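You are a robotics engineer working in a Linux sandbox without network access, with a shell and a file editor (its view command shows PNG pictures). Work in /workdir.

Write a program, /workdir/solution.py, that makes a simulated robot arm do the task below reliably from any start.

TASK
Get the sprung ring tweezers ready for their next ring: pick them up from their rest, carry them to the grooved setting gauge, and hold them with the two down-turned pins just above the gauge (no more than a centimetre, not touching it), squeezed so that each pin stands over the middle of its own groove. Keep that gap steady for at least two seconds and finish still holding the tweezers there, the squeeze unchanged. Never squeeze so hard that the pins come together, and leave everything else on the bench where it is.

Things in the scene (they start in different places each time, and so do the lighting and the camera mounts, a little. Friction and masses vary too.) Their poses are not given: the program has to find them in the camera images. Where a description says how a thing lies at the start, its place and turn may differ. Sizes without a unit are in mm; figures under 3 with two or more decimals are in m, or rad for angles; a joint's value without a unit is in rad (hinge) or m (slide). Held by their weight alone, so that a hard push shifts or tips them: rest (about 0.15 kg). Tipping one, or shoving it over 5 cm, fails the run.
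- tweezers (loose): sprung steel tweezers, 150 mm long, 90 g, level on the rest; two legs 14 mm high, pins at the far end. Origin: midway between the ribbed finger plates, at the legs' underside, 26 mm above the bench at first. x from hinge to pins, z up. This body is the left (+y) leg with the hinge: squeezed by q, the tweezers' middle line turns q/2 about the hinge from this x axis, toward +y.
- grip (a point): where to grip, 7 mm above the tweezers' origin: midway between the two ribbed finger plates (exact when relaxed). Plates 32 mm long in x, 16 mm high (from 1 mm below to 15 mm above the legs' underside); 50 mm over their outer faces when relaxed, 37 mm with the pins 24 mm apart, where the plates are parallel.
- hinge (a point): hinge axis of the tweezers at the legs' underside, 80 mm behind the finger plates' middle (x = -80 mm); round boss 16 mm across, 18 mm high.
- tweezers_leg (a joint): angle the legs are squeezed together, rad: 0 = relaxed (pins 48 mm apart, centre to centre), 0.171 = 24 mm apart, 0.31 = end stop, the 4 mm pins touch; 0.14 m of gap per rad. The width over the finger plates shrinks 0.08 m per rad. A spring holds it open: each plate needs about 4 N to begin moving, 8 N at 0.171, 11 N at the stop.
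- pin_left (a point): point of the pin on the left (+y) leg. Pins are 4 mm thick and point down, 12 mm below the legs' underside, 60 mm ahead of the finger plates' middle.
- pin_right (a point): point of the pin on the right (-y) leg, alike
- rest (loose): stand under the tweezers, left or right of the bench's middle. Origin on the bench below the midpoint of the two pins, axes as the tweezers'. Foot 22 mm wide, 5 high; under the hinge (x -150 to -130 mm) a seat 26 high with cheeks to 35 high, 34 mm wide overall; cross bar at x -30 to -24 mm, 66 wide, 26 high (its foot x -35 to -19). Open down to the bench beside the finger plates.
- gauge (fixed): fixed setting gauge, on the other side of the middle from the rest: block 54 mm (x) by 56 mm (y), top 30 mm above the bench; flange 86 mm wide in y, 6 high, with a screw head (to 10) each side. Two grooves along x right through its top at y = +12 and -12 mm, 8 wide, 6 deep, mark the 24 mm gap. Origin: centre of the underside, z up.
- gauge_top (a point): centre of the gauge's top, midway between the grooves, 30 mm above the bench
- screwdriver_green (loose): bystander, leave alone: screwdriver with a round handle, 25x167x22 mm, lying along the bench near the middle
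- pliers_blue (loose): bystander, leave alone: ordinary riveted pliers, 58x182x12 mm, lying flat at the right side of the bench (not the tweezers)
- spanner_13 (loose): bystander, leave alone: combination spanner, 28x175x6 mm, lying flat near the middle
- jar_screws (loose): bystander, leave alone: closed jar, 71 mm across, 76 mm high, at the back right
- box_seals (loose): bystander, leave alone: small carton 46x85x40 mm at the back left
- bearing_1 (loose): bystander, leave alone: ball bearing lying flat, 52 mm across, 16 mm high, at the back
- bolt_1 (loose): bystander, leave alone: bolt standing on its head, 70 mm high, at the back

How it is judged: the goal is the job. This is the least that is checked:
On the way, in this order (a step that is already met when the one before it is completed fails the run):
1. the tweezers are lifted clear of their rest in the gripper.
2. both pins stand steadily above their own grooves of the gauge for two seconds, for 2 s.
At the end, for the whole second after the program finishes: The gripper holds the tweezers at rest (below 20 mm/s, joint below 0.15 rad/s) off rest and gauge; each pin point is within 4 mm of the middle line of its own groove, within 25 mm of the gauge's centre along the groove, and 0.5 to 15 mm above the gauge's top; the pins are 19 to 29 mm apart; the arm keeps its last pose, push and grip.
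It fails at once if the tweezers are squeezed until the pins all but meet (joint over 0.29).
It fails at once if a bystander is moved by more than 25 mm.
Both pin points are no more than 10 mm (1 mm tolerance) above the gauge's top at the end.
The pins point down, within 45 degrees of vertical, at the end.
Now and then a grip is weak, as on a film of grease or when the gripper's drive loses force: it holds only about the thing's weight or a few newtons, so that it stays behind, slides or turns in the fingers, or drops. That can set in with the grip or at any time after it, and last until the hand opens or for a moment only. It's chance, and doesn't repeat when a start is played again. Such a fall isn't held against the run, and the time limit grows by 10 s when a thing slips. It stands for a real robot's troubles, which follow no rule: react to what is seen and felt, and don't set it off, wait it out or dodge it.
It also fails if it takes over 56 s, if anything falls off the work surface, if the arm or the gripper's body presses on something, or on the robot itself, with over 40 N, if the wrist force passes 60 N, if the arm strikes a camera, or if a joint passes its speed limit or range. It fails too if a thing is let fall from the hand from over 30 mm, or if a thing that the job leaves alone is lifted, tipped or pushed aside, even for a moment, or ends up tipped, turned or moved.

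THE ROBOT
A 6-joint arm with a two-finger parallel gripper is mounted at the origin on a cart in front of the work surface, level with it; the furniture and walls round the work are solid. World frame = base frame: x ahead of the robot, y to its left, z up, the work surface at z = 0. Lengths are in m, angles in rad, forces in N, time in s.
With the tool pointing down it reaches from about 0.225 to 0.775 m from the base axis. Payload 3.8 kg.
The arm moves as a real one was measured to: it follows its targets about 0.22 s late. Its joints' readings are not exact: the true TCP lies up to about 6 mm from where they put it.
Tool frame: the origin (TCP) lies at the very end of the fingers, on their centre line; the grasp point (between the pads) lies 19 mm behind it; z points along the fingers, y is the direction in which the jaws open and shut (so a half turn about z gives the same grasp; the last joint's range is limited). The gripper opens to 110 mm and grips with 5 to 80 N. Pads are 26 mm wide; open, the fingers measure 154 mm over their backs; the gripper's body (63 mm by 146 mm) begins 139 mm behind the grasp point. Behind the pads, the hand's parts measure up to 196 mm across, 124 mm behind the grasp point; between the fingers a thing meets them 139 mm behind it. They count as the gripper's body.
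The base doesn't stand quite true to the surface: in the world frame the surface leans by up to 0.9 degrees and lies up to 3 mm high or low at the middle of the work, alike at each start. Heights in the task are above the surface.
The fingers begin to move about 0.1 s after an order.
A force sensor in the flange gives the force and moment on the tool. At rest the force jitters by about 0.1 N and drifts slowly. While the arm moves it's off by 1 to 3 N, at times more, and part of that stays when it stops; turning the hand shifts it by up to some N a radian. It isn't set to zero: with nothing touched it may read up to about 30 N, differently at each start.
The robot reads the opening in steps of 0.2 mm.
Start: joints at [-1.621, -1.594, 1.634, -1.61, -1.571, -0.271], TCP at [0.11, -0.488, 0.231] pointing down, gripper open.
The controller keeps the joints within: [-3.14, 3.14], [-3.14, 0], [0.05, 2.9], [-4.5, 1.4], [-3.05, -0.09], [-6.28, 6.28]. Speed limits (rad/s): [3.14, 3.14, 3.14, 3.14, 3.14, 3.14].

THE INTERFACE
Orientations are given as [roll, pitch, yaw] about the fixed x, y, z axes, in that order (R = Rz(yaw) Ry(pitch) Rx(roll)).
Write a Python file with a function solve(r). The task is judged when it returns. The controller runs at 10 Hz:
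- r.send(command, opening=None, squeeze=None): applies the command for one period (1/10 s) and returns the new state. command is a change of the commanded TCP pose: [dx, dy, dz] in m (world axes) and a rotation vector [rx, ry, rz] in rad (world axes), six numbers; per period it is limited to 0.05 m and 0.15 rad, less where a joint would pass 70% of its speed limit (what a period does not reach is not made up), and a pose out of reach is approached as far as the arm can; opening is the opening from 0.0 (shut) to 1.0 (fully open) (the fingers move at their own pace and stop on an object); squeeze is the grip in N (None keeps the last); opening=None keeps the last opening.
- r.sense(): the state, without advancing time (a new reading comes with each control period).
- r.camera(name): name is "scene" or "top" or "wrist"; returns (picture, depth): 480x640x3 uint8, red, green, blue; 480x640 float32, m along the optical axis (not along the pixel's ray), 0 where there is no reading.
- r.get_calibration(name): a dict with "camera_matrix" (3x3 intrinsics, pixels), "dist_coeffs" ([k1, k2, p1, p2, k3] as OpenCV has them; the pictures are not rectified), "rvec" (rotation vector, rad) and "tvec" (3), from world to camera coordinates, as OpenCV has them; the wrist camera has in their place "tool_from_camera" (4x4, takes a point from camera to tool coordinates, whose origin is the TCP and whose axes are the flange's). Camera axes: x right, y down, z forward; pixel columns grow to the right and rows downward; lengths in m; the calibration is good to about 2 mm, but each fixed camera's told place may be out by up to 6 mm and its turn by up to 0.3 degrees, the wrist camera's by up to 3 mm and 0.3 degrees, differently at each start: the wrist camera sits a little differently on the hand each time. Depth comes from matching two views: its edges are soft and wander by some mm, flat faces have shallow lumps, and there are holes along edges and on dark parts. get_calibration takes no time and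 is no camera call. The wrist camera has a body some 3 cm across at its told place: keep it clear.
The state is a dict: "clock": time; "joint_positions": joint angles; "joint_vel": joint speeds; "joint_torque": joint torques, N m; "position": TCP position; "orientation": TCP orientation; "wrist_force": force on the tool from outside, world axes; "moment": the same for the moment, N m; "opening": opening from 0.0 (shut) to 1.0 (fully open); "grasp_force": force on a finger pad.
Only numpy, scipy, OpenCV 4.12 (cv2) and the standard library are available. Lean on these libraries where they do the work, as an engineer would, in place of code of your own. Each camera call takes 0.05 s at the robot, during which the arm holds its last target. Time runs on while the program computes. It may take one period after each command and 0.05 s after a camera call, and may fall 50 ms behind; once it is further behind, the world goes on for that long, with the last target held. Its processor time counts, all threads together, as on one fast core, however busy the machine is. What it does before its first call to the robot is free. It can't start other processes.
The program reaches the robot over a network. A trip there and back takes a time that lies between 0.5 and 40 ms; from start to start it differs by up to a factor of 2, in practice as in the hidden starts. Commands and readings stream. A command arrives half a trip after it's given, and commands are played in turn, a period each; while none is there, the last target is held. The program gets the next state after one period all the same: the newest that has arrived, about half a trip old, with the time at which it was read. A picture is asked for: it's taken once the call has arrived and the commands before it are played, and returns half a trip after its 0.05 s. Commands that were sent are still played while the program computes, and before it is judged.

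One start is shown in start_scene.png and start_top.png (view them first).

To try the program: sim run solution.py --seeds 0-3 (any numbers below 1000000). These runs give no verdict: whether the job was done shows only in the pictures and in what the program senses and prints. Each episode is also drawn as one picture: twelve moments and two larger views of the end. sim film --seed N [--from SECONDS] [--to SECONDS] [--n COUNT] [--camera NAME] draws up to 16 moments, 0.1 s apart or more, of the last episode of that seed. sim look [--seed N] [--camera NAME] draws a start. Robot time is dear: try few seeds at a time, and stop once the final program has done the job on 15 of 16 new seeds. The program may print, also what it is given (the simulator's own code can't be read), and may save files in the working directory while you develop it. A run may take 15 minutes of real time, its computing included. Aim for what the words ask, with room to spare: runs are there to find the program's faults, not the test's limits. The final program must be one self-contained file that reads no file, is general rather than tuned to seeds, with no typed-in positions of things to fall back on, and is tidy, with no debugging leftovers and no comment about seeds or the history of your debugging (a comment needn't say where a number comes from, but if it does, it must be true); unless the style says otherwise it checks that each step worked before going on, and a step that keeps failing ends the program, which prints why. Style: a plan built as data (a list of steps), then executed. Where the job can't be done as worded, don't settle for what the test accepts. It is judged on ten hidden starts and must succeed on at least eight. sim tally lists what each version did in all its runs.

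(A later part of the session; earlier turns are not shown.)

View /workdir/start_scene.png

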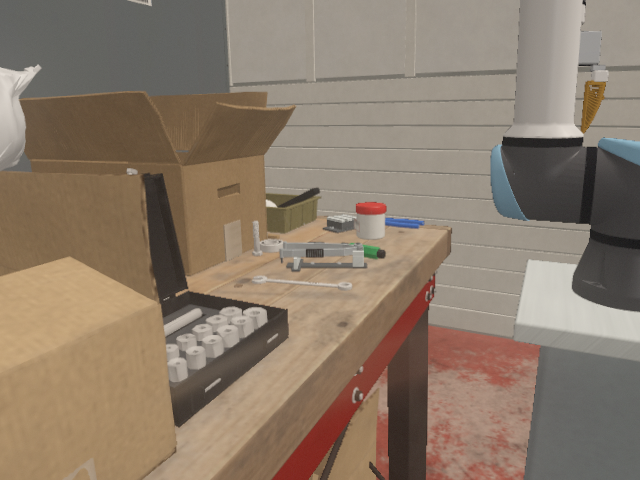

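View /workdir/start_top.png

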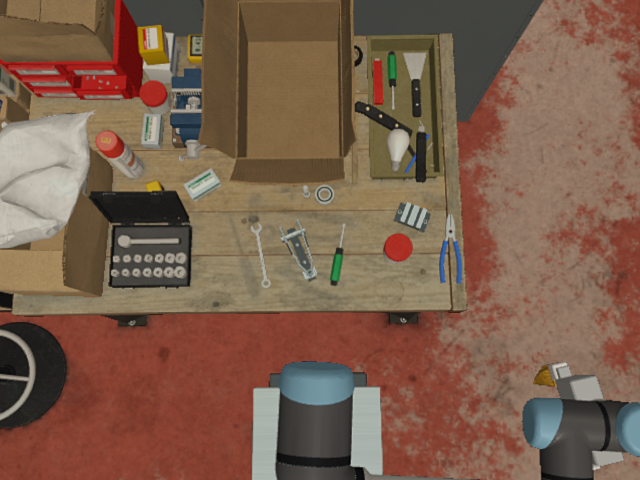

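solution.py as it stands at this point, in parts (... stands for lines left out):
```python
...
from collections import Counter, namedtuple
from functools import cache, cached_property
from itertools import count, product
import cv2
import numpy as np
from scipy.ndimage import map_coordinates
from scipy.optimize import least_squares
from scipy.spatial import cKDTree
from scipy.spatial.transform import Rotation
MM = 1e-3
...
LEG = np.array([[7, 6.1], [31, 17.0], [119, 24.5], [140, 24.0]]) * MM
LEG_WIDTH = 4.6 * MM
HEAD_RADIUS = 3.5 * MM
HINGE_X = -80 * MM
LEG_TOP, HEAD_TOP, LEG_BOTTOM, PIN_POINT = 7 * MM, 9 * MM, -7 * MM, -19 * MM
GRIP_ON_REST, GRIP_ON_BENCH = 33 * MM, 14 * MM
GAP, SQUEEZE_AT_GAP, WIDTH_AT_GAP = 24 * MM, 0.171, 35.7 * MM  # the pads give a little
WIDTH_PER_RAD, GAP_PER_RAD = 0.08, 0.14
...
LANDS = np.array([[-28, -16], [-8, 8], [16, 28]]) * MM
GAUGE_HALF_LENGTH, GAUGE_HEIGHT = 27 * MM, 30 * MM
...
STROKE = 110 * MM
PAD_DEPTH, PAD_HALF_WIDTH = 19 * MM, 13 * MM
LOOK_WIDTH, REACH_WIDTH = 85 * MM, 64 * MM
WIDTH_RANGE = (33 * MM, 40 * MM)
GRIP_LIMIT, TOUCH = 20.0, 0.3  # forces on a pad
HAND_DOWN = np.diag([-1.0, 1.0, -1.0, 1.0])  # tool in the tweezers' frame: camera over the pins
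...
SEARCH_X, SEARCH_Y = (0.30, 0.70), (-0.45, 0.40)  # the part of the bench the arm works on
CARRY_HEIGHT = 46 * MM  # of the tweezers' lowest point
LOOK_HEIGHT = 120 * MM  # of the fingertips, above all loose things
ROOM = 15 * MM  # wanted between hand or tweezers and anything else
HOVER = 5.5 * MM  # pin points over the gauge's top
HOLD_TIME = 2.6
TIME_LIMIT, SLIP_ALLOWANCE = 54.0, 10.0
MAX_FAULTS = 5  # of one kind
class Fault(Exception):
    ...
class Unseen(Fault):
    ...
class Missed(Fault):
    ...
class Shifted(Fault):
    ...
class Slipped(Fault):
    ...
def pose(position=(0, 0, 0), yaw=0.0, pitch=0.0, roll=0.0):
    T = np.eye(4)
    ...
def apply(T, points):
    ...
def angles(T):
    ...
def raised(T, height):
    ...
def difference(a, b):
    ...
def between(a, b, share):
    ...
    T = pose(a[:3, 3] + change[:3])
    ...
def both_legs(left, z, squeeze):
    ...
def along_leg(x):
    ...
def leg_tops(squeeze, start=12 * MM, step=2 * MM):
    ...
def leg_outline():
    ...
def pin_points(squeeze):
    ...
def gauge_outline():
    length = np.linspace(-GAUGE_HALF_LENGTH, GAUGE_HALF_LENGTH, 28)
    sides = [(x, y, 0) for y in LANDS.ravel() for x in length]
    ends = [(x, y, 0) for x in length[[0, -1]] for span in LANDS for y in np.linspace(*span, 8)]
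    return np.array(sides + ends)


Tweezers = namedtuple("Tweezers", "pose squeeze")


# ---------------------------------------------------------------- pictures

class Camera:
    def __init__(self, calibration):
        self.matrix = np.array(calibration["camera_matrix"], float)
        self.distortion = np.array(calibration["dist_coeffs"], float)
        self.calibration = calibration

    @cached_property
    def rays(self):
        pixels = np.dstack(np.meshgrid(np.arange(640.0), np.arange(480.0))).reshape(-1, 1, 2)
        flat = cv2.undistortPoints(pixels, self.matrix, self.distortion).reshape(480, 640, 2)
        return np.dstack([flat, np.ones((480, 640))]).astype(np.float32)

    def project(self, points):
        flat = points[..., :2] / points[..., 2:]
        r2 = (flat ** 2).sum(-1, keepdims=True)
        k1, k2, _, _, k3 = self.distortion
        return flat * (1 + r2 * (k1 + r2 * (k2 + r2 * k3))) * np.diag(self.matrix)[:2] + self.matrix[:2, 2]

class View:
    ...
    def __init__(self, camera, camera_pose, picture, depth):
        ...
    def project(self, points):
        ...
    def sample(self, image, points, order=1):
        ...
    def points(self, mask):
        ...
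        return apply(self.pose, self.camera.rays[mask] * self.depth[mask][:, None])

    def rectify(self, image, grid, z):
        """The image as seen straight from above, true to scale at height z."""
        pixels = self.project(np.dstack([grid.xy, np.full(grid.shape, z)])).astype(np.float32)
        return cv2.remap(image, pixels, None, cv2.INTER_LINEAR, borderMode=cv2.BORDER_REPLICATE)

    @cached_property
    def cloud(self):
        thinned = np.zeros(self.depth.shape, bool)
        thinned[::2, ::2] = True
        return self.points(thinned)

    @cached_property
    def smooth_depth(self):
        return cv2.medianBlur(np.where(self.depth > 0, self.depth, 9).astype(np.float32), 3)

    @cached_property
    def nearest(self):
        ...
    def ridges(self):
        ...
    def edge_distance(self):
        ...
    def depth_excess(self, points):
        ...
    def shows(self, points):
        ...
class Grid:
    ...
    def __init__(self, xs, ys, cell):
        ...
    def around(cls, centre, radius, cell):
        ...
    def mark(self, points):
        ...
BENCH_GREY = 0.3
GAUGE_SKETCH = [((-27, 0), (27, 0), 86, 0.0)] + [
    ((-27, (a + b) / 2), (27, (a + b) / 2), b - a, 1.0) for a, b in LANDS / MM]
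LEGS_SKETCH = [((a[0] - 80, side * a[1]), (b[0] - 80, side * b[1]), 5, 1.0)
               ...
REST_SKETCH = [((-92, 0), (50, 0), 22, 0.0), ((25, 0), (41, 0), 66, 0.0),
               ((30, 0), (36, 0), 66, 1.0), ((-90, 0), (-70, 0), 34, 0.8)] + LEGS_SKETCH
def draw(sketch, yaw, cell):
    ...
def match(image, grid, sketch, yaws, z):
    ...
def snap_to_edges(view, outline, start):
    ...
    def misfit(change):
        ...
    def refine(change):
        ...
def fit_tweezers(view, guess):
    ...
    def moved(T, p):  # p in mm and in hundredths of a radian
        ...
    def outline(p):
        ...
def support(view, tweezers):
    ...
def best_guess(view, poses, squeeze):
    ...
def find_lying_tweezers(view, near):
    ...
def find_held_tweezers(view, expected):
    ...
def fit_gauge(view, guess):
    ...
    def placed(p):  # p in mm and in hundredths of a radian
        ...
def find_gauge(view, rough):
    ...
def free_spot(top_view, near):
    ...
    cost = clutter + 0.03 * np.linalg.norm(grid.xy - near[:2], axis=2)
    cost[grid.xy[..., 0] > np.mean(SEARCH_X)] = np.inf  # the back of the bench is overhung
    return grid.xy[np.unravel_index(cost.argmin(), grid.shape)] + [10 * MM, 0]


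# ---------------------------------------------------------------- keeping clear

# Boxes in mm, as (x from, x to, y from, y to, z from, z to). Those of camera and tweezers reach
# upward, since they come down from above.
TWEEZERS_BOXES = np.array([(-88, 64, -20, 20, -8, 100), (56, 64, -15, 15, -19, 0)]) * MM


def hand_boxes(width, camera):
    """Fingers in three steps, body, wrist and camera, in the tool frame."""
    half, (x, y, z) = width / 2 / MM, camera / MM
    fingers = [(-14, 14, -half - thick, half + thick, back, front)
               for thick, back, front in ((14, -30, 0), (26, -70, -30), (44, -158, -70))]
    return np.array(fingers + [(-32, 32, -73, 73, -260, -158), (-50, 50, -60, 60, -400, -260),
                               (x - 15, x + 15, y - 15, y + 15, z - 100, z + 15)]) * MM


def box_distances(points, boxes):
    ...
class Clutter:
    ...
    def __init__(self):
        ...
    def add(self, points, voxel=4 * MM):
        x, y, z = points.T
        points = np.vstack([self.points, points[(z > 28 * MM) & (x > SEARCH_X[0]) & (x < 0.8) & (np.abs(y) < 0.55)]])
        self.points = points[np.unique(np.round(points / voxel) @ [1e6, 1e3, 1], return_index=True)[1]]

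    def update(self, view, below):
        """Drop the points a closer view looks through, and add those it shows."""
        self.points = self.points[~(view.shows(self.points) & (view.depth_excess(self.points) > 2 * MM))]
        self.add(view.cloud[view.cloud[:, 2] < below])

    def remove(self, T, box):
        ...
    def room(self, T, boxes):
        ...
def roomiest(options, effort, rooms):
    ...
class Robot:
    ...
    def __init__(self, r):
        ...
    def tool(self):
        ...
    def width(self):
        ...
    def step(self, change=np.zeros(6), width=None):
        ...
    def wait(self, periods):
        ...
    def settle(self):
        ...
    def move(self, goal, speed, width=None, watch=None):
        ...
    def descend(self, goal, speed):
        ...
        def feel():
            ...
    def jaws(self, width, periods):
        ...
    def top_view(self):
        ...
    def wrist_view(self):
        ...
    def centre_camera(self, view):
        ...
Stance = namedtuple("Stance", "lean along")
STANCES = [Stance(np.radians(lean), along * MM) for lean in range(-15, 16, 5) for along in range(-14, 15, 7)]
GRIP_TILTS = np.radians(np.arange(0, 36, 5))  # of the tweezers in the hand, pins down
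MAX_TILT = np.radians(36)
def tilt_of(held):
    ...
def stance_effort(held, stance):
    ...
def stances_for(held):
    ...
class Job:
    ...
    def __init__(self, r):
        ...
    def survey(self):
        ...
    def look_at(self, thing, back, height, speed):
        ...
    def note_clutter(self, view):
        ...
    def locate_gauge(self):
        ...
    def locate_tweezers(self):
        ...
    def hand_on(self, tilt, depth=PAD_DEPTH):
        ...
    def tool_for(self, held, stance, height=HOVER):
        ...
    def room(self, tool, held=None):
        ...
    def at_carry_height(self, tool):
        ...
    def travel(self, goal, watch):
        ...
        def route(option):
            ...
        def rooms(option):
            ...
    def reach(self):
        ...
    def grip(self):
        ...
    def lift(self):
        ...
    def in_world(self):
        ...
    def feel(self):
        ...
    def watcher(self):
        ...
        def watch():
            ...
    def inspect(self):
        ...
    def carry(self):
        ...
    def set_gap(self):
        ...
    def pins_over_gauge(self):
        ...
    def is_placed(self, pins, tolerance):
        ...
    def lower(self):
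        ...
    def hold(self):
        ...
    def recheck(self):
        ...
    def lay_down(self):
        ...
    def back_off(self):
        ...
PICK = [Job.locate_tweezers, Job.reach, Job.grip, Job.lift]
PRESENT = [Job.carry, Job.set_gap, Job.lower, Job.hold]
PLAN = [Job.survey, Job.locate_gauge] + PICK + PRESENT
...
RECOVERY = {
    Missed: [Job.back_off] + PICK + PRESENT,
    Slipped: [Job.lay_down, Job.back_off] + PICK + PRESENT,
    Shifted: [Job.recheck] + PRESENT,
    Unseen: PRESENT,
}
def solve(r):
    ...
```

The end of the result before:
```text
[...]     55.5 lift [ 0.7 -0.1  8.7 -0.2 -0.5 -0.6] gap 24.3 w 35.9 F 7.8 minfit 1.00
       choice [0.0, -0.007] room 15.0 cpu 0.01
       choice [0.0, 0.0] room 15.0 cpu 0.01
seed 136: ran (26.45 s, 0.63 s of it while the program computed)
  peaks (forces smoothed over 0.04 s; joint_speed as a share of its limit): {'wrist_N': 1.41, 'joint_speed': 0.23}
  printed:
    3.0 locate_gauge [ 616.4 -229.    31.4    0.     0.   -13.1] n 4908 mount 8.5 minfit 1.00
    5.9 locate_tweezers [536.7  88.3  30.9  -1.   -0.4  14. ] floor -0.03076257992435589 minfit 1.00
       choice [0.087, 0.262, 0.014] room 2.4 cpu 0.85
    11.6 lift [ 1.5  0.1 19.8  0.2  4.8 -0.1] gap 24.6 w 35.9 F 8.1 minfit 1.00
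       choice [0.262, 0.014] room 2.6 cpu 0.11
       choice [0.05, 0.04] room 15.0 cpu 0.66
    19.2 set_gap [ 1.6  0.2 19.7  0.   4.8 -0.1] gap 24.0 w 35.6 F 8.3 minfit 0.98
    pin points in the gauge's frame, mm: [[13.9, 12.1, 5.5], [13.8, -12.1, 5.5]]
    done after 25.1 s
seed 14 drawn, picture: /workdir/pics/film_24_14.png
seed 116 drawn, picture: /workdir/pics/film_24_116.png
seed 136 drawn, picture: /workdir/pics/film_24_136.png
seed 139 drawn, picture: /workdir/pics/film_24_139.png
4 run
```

```bash
cd /workdir; python3 - <<'E'
import pickle,glob,cv2,numpy as np,sys
import solution,__main__; __main__.Tweezers=solution.Tweezers
class U(pickle.Unpickler):
    def find_class(s,m,n): return solution.Tweezers if n=='Tweezers' else super().find_class(m,n)
o=[]
for f in sorted(glob.glob('d/fault*'))[-4:]:
    try: (c,P,im,d),held,ly,g,s=U(open(f,'rb')).load()
    except Exception as e: print(f,e); continue
    print(f,s['position'],s['clock']); h=cv2.applyColorMap(np.clip((d-.1)/.25*255,0,255).astype('u1'),2); h[d==0]=0
    o.append(np.hstack([im[...,::-1],h]))
cv2.imwrite('m.png',np.vstack(o))
E
```

View /workdir/m.png

View /workdir/pics/film_24_139.png

```text
d/fault_1799218667328.pkl [ 0.53847998 -0.0308137   0.09593331] 15.9583
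d/fault_1799218669761.pkl [ 0.54107771 -0.00692891  0.09592378] 16.7083
d/fault_1799218727508.pkl [0.55250928 0.14877503 0.11598734] 38.0833
d/fault_1799218730353.pkl [0.55687941 0.1737863  0.11604347] 38.8333
```

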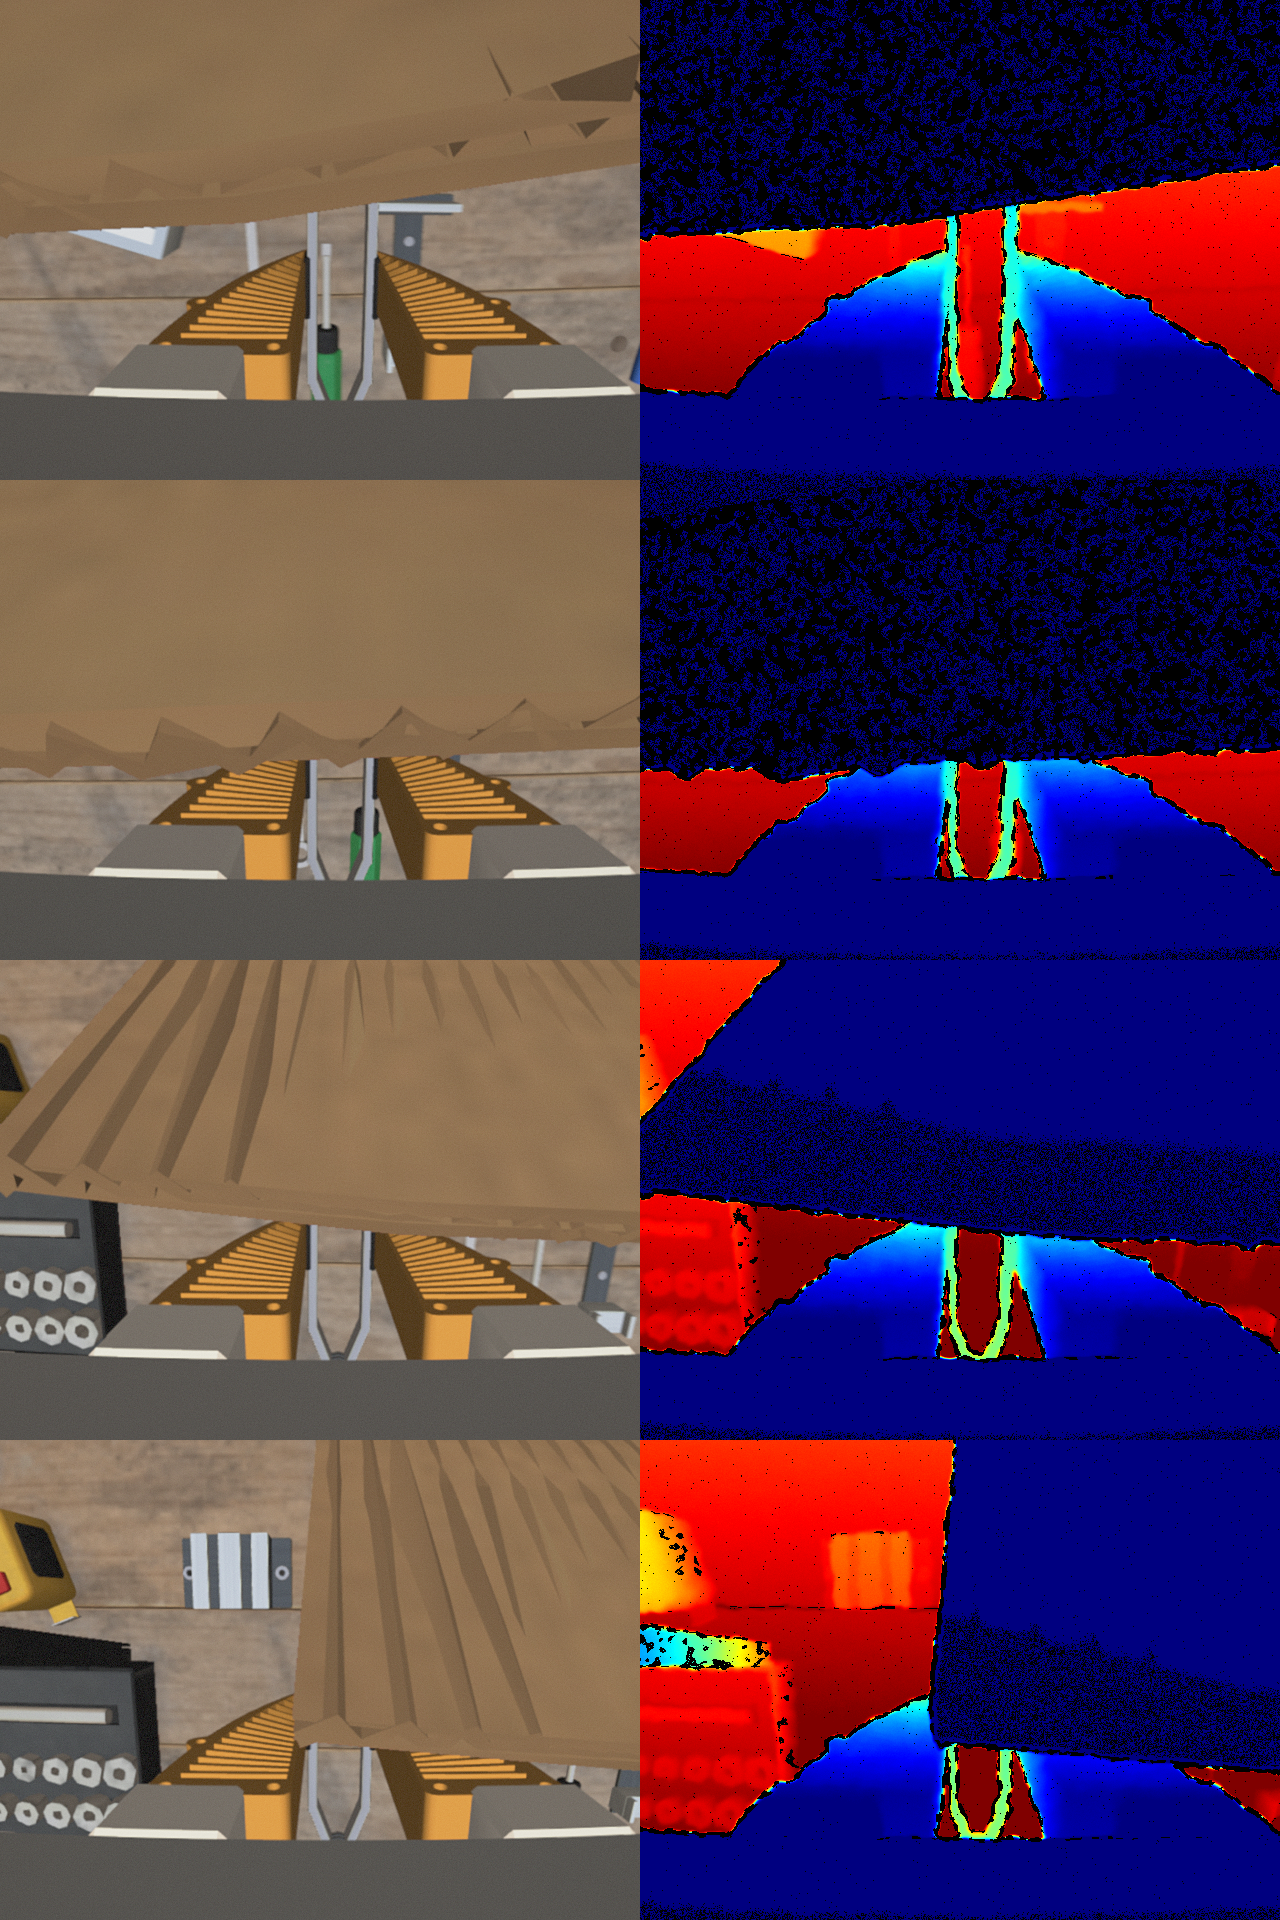

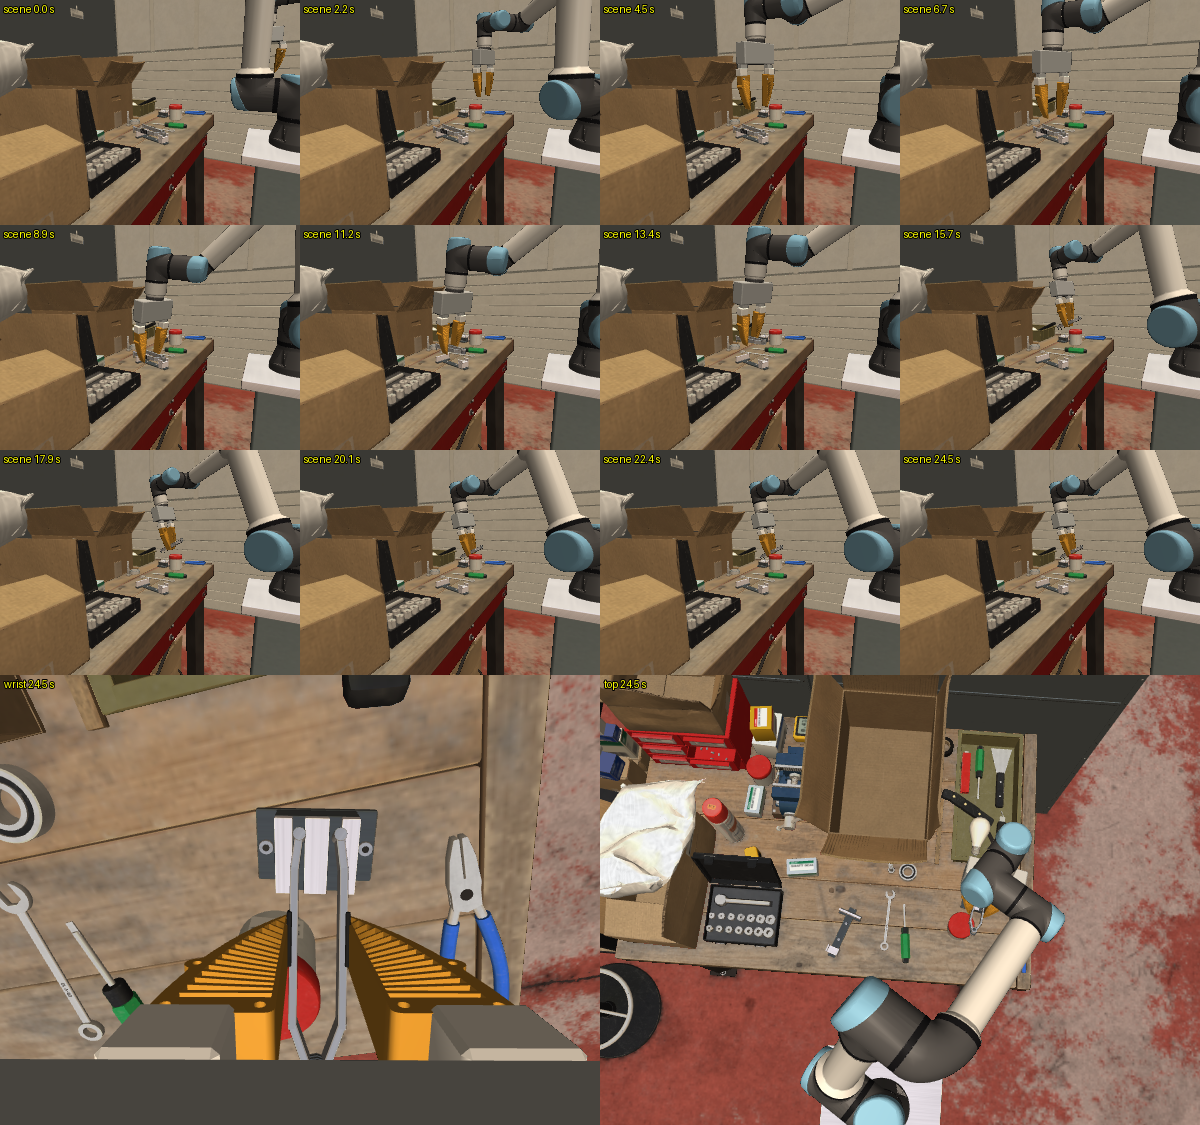

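```bash
cd /workdir; python3 - <<'E'
s=open('solution.py').read()
def rep(a,b):
    global s
    assert s.count(a)==1,a
    s=s.replace(a,b)
rep('''    @cached_property
    def ridges(self):''','''    @cached_property
    def surfaces(self):
        """The cloud without the false points that trail off edges."""
        return self.points(self.smooth_depth - self.nearest < 6 * MM)[::3]

    @cached_property
    def ridges(self):''')
rep("self.add(view.cloud[view.cloud[:, 2] < below])","self.add(view.surfaces[view.surfaces[:, 2] < below])")
rep("z - 100, z + 15)","z - 100, z + 120)")
rep('''Those of camera and tweezers reach
# upward, since they come down from above.''','''Those of camera and tweezers reach
# upward, since they come down from above; the camera's also reaches down its line of sight.''')
open('solution.py','w').write(s)
E
cat > h3.py <<'E'
def dump(job):
    pickle.dump((job.clutter.points,job.gauge,job.lying,job.floor,job.robot.mount),open('d/cl_%d.pkl'%(job.gauge[0,3]*1e3),'wb'))
HOOK['reach']=dump
PLAN=PLAN[:4]
Robot.descend=lambda *a:True
E
python3 mk.py h3.py; sim run dev.py --seeds 14,139,116,136 | grep -v -e drawn -e peaks; cat > cl.py <<'E'
import pickle,glob
from solution import *
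o=[]
for f in sorted(glob.glob('d/cl_*')):
    P,g,l,fl,m=pickle.load(open(f,'rb')); I=np.zeros((450,900,3),'u1')
    col=cv2.applyColorMap(np.clip(P[:,2]/.12*255,0,255).astype('u1'),2)[:,0]
    px=lambda p:(int((.45-p[1])*1e3),int((.8-p[0])*1e3))
    for i in np.argsort(P[:,2]): cv2.circle(I,px(P[i]),1,col[i].tolist(),-1)
    for T in(g,l): cv2.line(I,px(T[:3,3]),px(apply(T,[-.08,0,0])),(255,255,255),2)
    o.append(I)
cv2.imwrite('m.png',np.vstack([np.hstack(o[:2]),np.hstack(o[2:4])]))
E
python3 cl.py
```

View /workdir/m.png

```text
seed 14: ran (9.98 s, 0.33 s of it while the program computed)
  printed:
    4.2 locate_gauge [605.  247.1  34.2   0.    0.    9.9] n 5435 mount 11.5 minfit 1.00
    7.5 locate_tweezers [530.8 -67.   36.9  -1.1  -0.2  16.5] floor -0.030794308696645175 minfit 1.00
       choice [0.349, 0.0, 0.0] room 15.0 cpu 0.29
    done after 8.7 s
seed 139: ran (9.28 s, 0.42 s of it while the program computed)
  printed:
    2.6 locate_gauge [ 574.2 -232.6   34.6    0.     0.   -12.3] n 5172 mount 10.4 minfit 1.00
    6.1 locate_tweezers [481.1 138.4  33.8  -1.2  -0.8 -19.5] floor -0.030170674268926095 minfit 1.00
       choice [0.611, 0.0, 0.014] room 12.2 cpu 0.88
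    done after 8.0 s
seed 116: ran (10.09 s, 0.23 s of it while the program computed)
  printed:
    4.3 locate_gauge [642.1 251.8  32.3   0.    0.    0.6] n 6080 mount 9.1 minfit 1.00
    7.7 locate_tweezers [533.  -96.9  34.9  -1.   -0.5  -1.9] floor -0.03019781550755441 minfit 1.00
       choice [0.0, 0.0, 0.0] room 14.9 cpu 0.07
    done after 8.8 s
seed 136: ran (8.81 s, 0.36 s of it while the program computed)
  printed:
    3.0 locate_gauge [ 616.4 -229.    31.4    0.     0.   -13.1] n 4432 mount 8.5 minfit 1.00
    5.9 locate_tweezers [536.7  88.3  30.8  -1.   -0.4  14. ] floor -0.02987276707320719 minfit 1.00
       choice [0.524, 0.0, 0.014] room 13.2 cpu 0.73
    done after 7.5 s
4 run
```

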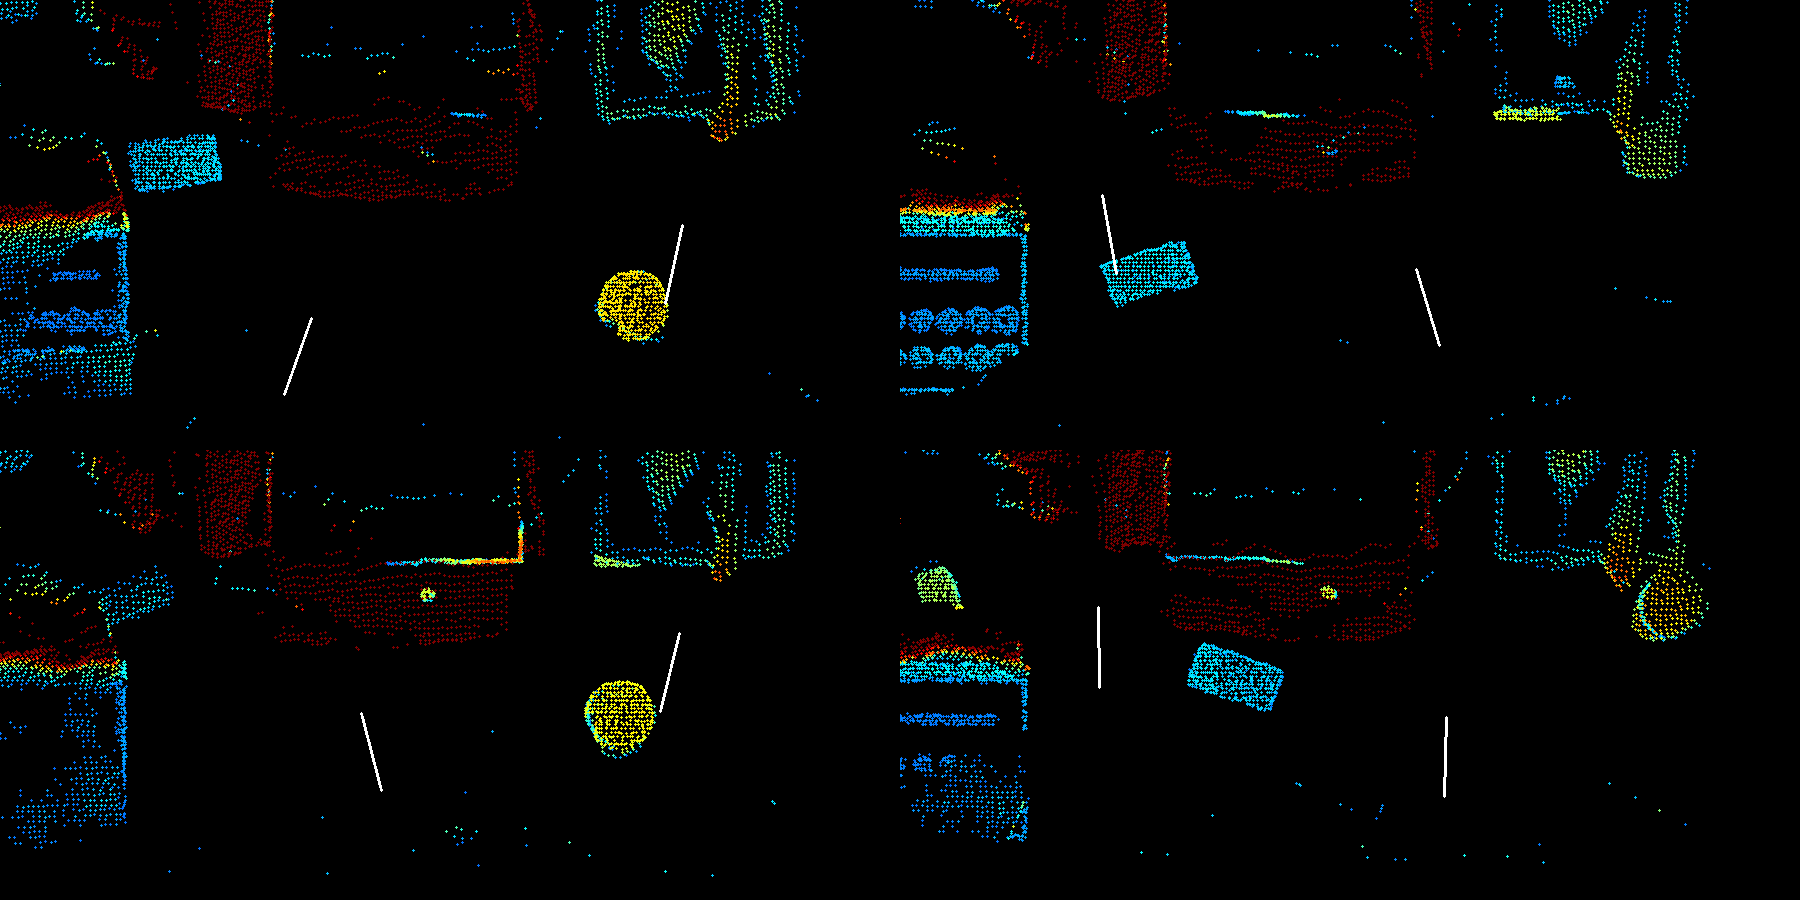

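```bash
cd /workdir; python3 - <<'E'
s=open('solution.py').read()
def rep(a,b):
    global s
    assert s.count(a)==1,a
    s=s.replace(a,b)
rep("self.points(self.smooth_depth - self.nearest < 6 * MM)[::3]","self.points(np.abs(self.depth - self.nearest) < 6 * MM)[::3]")
rep('''        self.points = points[np.unique(np.round(points / voxel) @ [1e6, 1e3, 1], return_index=True)[1]]
''','''        points = points[np.unique(np.round(points / voxel) @ [1e6, 1e3, 1], return_index=True)[1]]
        self.points = points[cKDTree(points).query(points, k=[4])[0][:, 0] < 12 * MM]
''')
open('solution.py','w').write(s)
E
python3 mk.py; sim run dev.py --seeds 14,139,116,107,115 | grep -v -e drawn
```

```text
seed 14: ran (23.29 s, 0.51 s of it while the program computed)
  peaks (forces smoothed over 0.04 s; joint_speed as a share of its limit): {'wrist_N': 1.38, 'joint_speed': 0.34}
  printed:
    4.2 locate_gauge [605.  247.1  34.2   0.    0.    9.9] n 5000 mount 11.5 minfit 1.00
    7.4 locate_tweezers [530.9 -67.   36.9  -1.   -0.2  16.5] floor -0.030829065534842805 minfit 1.00
       choice [0.349, 0.0, 0.0] room 15.0 cpu 0.24
    13.0 lift [ 0.8  0.1 17.5  0.  19.9  0. ] gap 24.2 w 35.9 F 8.2 minfit 1.00
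       choice [0.0, 0.0] room 15.0 cpu 0.01
       choice [0.0, 0.0] room 12.0 cpu 0.08
    17.1 set_gap [ 0.9  0.  17.4 -0.5 19.8  0. ] gap 24.0 w 35.6 F 8.3 minfit 0.98
    pin points in the gauge's frame, mm: [[-0.0, 12.1, 5.3], [-0.2, -11.9, 5.3]]
    done after 22.0 s
seed 139: ran (25.16 s, 0.78 s of it while the program computed)
  peaks (forces smoothed over 0.04 s; joint_speed as a share of its limit): {'wrist_N': 1.31, 'joint_speed': 0.42}
  printed:
    2.6 locate_gauge [ 574.2 -232.6   34.6    0.     0.   -12.3] n 4483 mount 10.4 minfit 1.00
    6.1 locate_tweezers [481.1 138.4  33.8  -1.2  -0.8 -19.5] floor -0.030170674268926095 minfit 1.00
       choice [0.611, 0.0, 0.014] room 12.2 cpu 0.75
    12.3 lift [ 0.9  0.  19.  -0.7 34.8 -1.8] gap 24.3 w 35.9 F 8.1 minfit 1.00
       choice [0.0, 0.014] room 12.8 cpu 0.06
       choice [0.03, 0.0] room 15.0 cpu 0.22
    18.2 set_gap [ 0.7  0.1 19.  -0.6 34.8 -1.8] gap 24.1 w 35.6 F 8.3 minfit 0.98
    pin points in the gauge's frame, mm: [[13.7, 12.0, 5.2], [13.8, -12.1, 5.2]]
    done after 23.8 s
seed 116: ran (27.17 s, 0.48 s of it while the program computed)
  peaks (forces smoothed over 0.04 s; joint_speed as a share of its limit): {'wrist_N': 1.51, 'joint_speed': 0.34}
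  printed:
    4.3 locate_gauge [642.1 251.8  32.3   0.    0.    0.6] n 5546 mount 9.1 minfit 1.00
    7.7 locate_tweezers [533.  -97.   34.8  -1.2  -0.5  -1.9] floor -0.030752351649832404 minfit 1.00
       choice [0.0, 0.0, 0.0] room 15.0 cpu 0.05
    13.0 lift [ 1.  -0.1 19.3 -0.  -0.4 -0.5] gap 24.3 w 35.9 F 7.9 minfit 0.98
       choice [0.0, 0.0] room 15.0 cpu 0.01
       choice [0.02, 0.04] room 14.8 cpu 0.25
    20.5 set_gap [ 1.4 -0.1 19.2  0.  -0.5 -0.5] gap 24.0 w 35.6 F 8.0 minfit 0.97
    pin points in the gauge's frame, mm: [[-0.1, 11.8, 5.5], [-0.1, -12.2, 5.5]]
    done after 25.9 s
seed 107: ran (25.02 s, 0.71 s of it while the program computed)
  peaks (forces smoothed over 0.04 s; joint_speed as a share of its limit): {'wrist_N': 1.17, 'joint_speed': 0.22}
  printed:
    3.5 locate_gauge [ 572.4 -267.2   34.1    0.     0.    22.7] n 3000 mount 11.7 minfit 1.00
    6.9 locate_tweezers [525.9  63.5  33.7  -1.   -0.6  11.1] floor -0.030859495899546688 minfit 1.00
       choice [0.087, -0.087, 0.0] room 15.0 cpu 0.05
    12.3 lift [ 1.3  0.2 19.  -0.1  4.9 -0.2] gap 24.2 w 35.9 F 8.2 minfit 1.00
       choice [0.0, 0.0] room 15.0 cpu 0.01
       choice [0.05, 0.0] room 15.0 cpu 0.31
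    17.7 set_gap [ 1.5  0.2 18.9 -0.5  4.8 -0.1] gap 24.4 w 35.9 F 8.2 minfit 0.96
    pin points in the gauge's frame, mm: [[0.0, 11.9, 5.2], [-0.0, -12.4, 5.4]]
    done after 23.7 s
seed 115: ran (27.35 s, 0.73 s of it while the program computed)
  peaks (forces smoothed over 0.04 s; joint_speed as a share of its limit): {'wrist_N': 1.39, 'joint_speed': 0.35}
  printed:
    4.5 locate_gauge [640.2 275.6  29.6   0.    0.   -4.2] n 4971 mount 10.7 minfit 1.00
    8.0 locate_tweezers [529.2 -89.8  32.   -1.1  -0.4  14.7] floor -0.0309782254237916 minfit 1.00
       choice [0.087, -0.087, -0.014] room 11.0 cpu 0.46
    13.7 lift [ 1.7  0.1 19.3 -0.2  4.8  0. ] gap 24.2 w 35.9 F 8.1 minfit 1.00
       choice [-0.087, -0.014] room 11.2 cpu 0.09
       choice [0.02, 0.04] room 15.0 cpu 0.30
    20.6 set_gap [ 1.9  0.2 19.1  0.   4.7 -0. ] gap 24.4 w 35.9 F 8.1 minfit 0.99
    pin points in the gauge's frame, mm: [[-13.9, 12.2, 5.3], [-14.0, -12.3, 5.4]]
    done after 26.1 s
5 run
```

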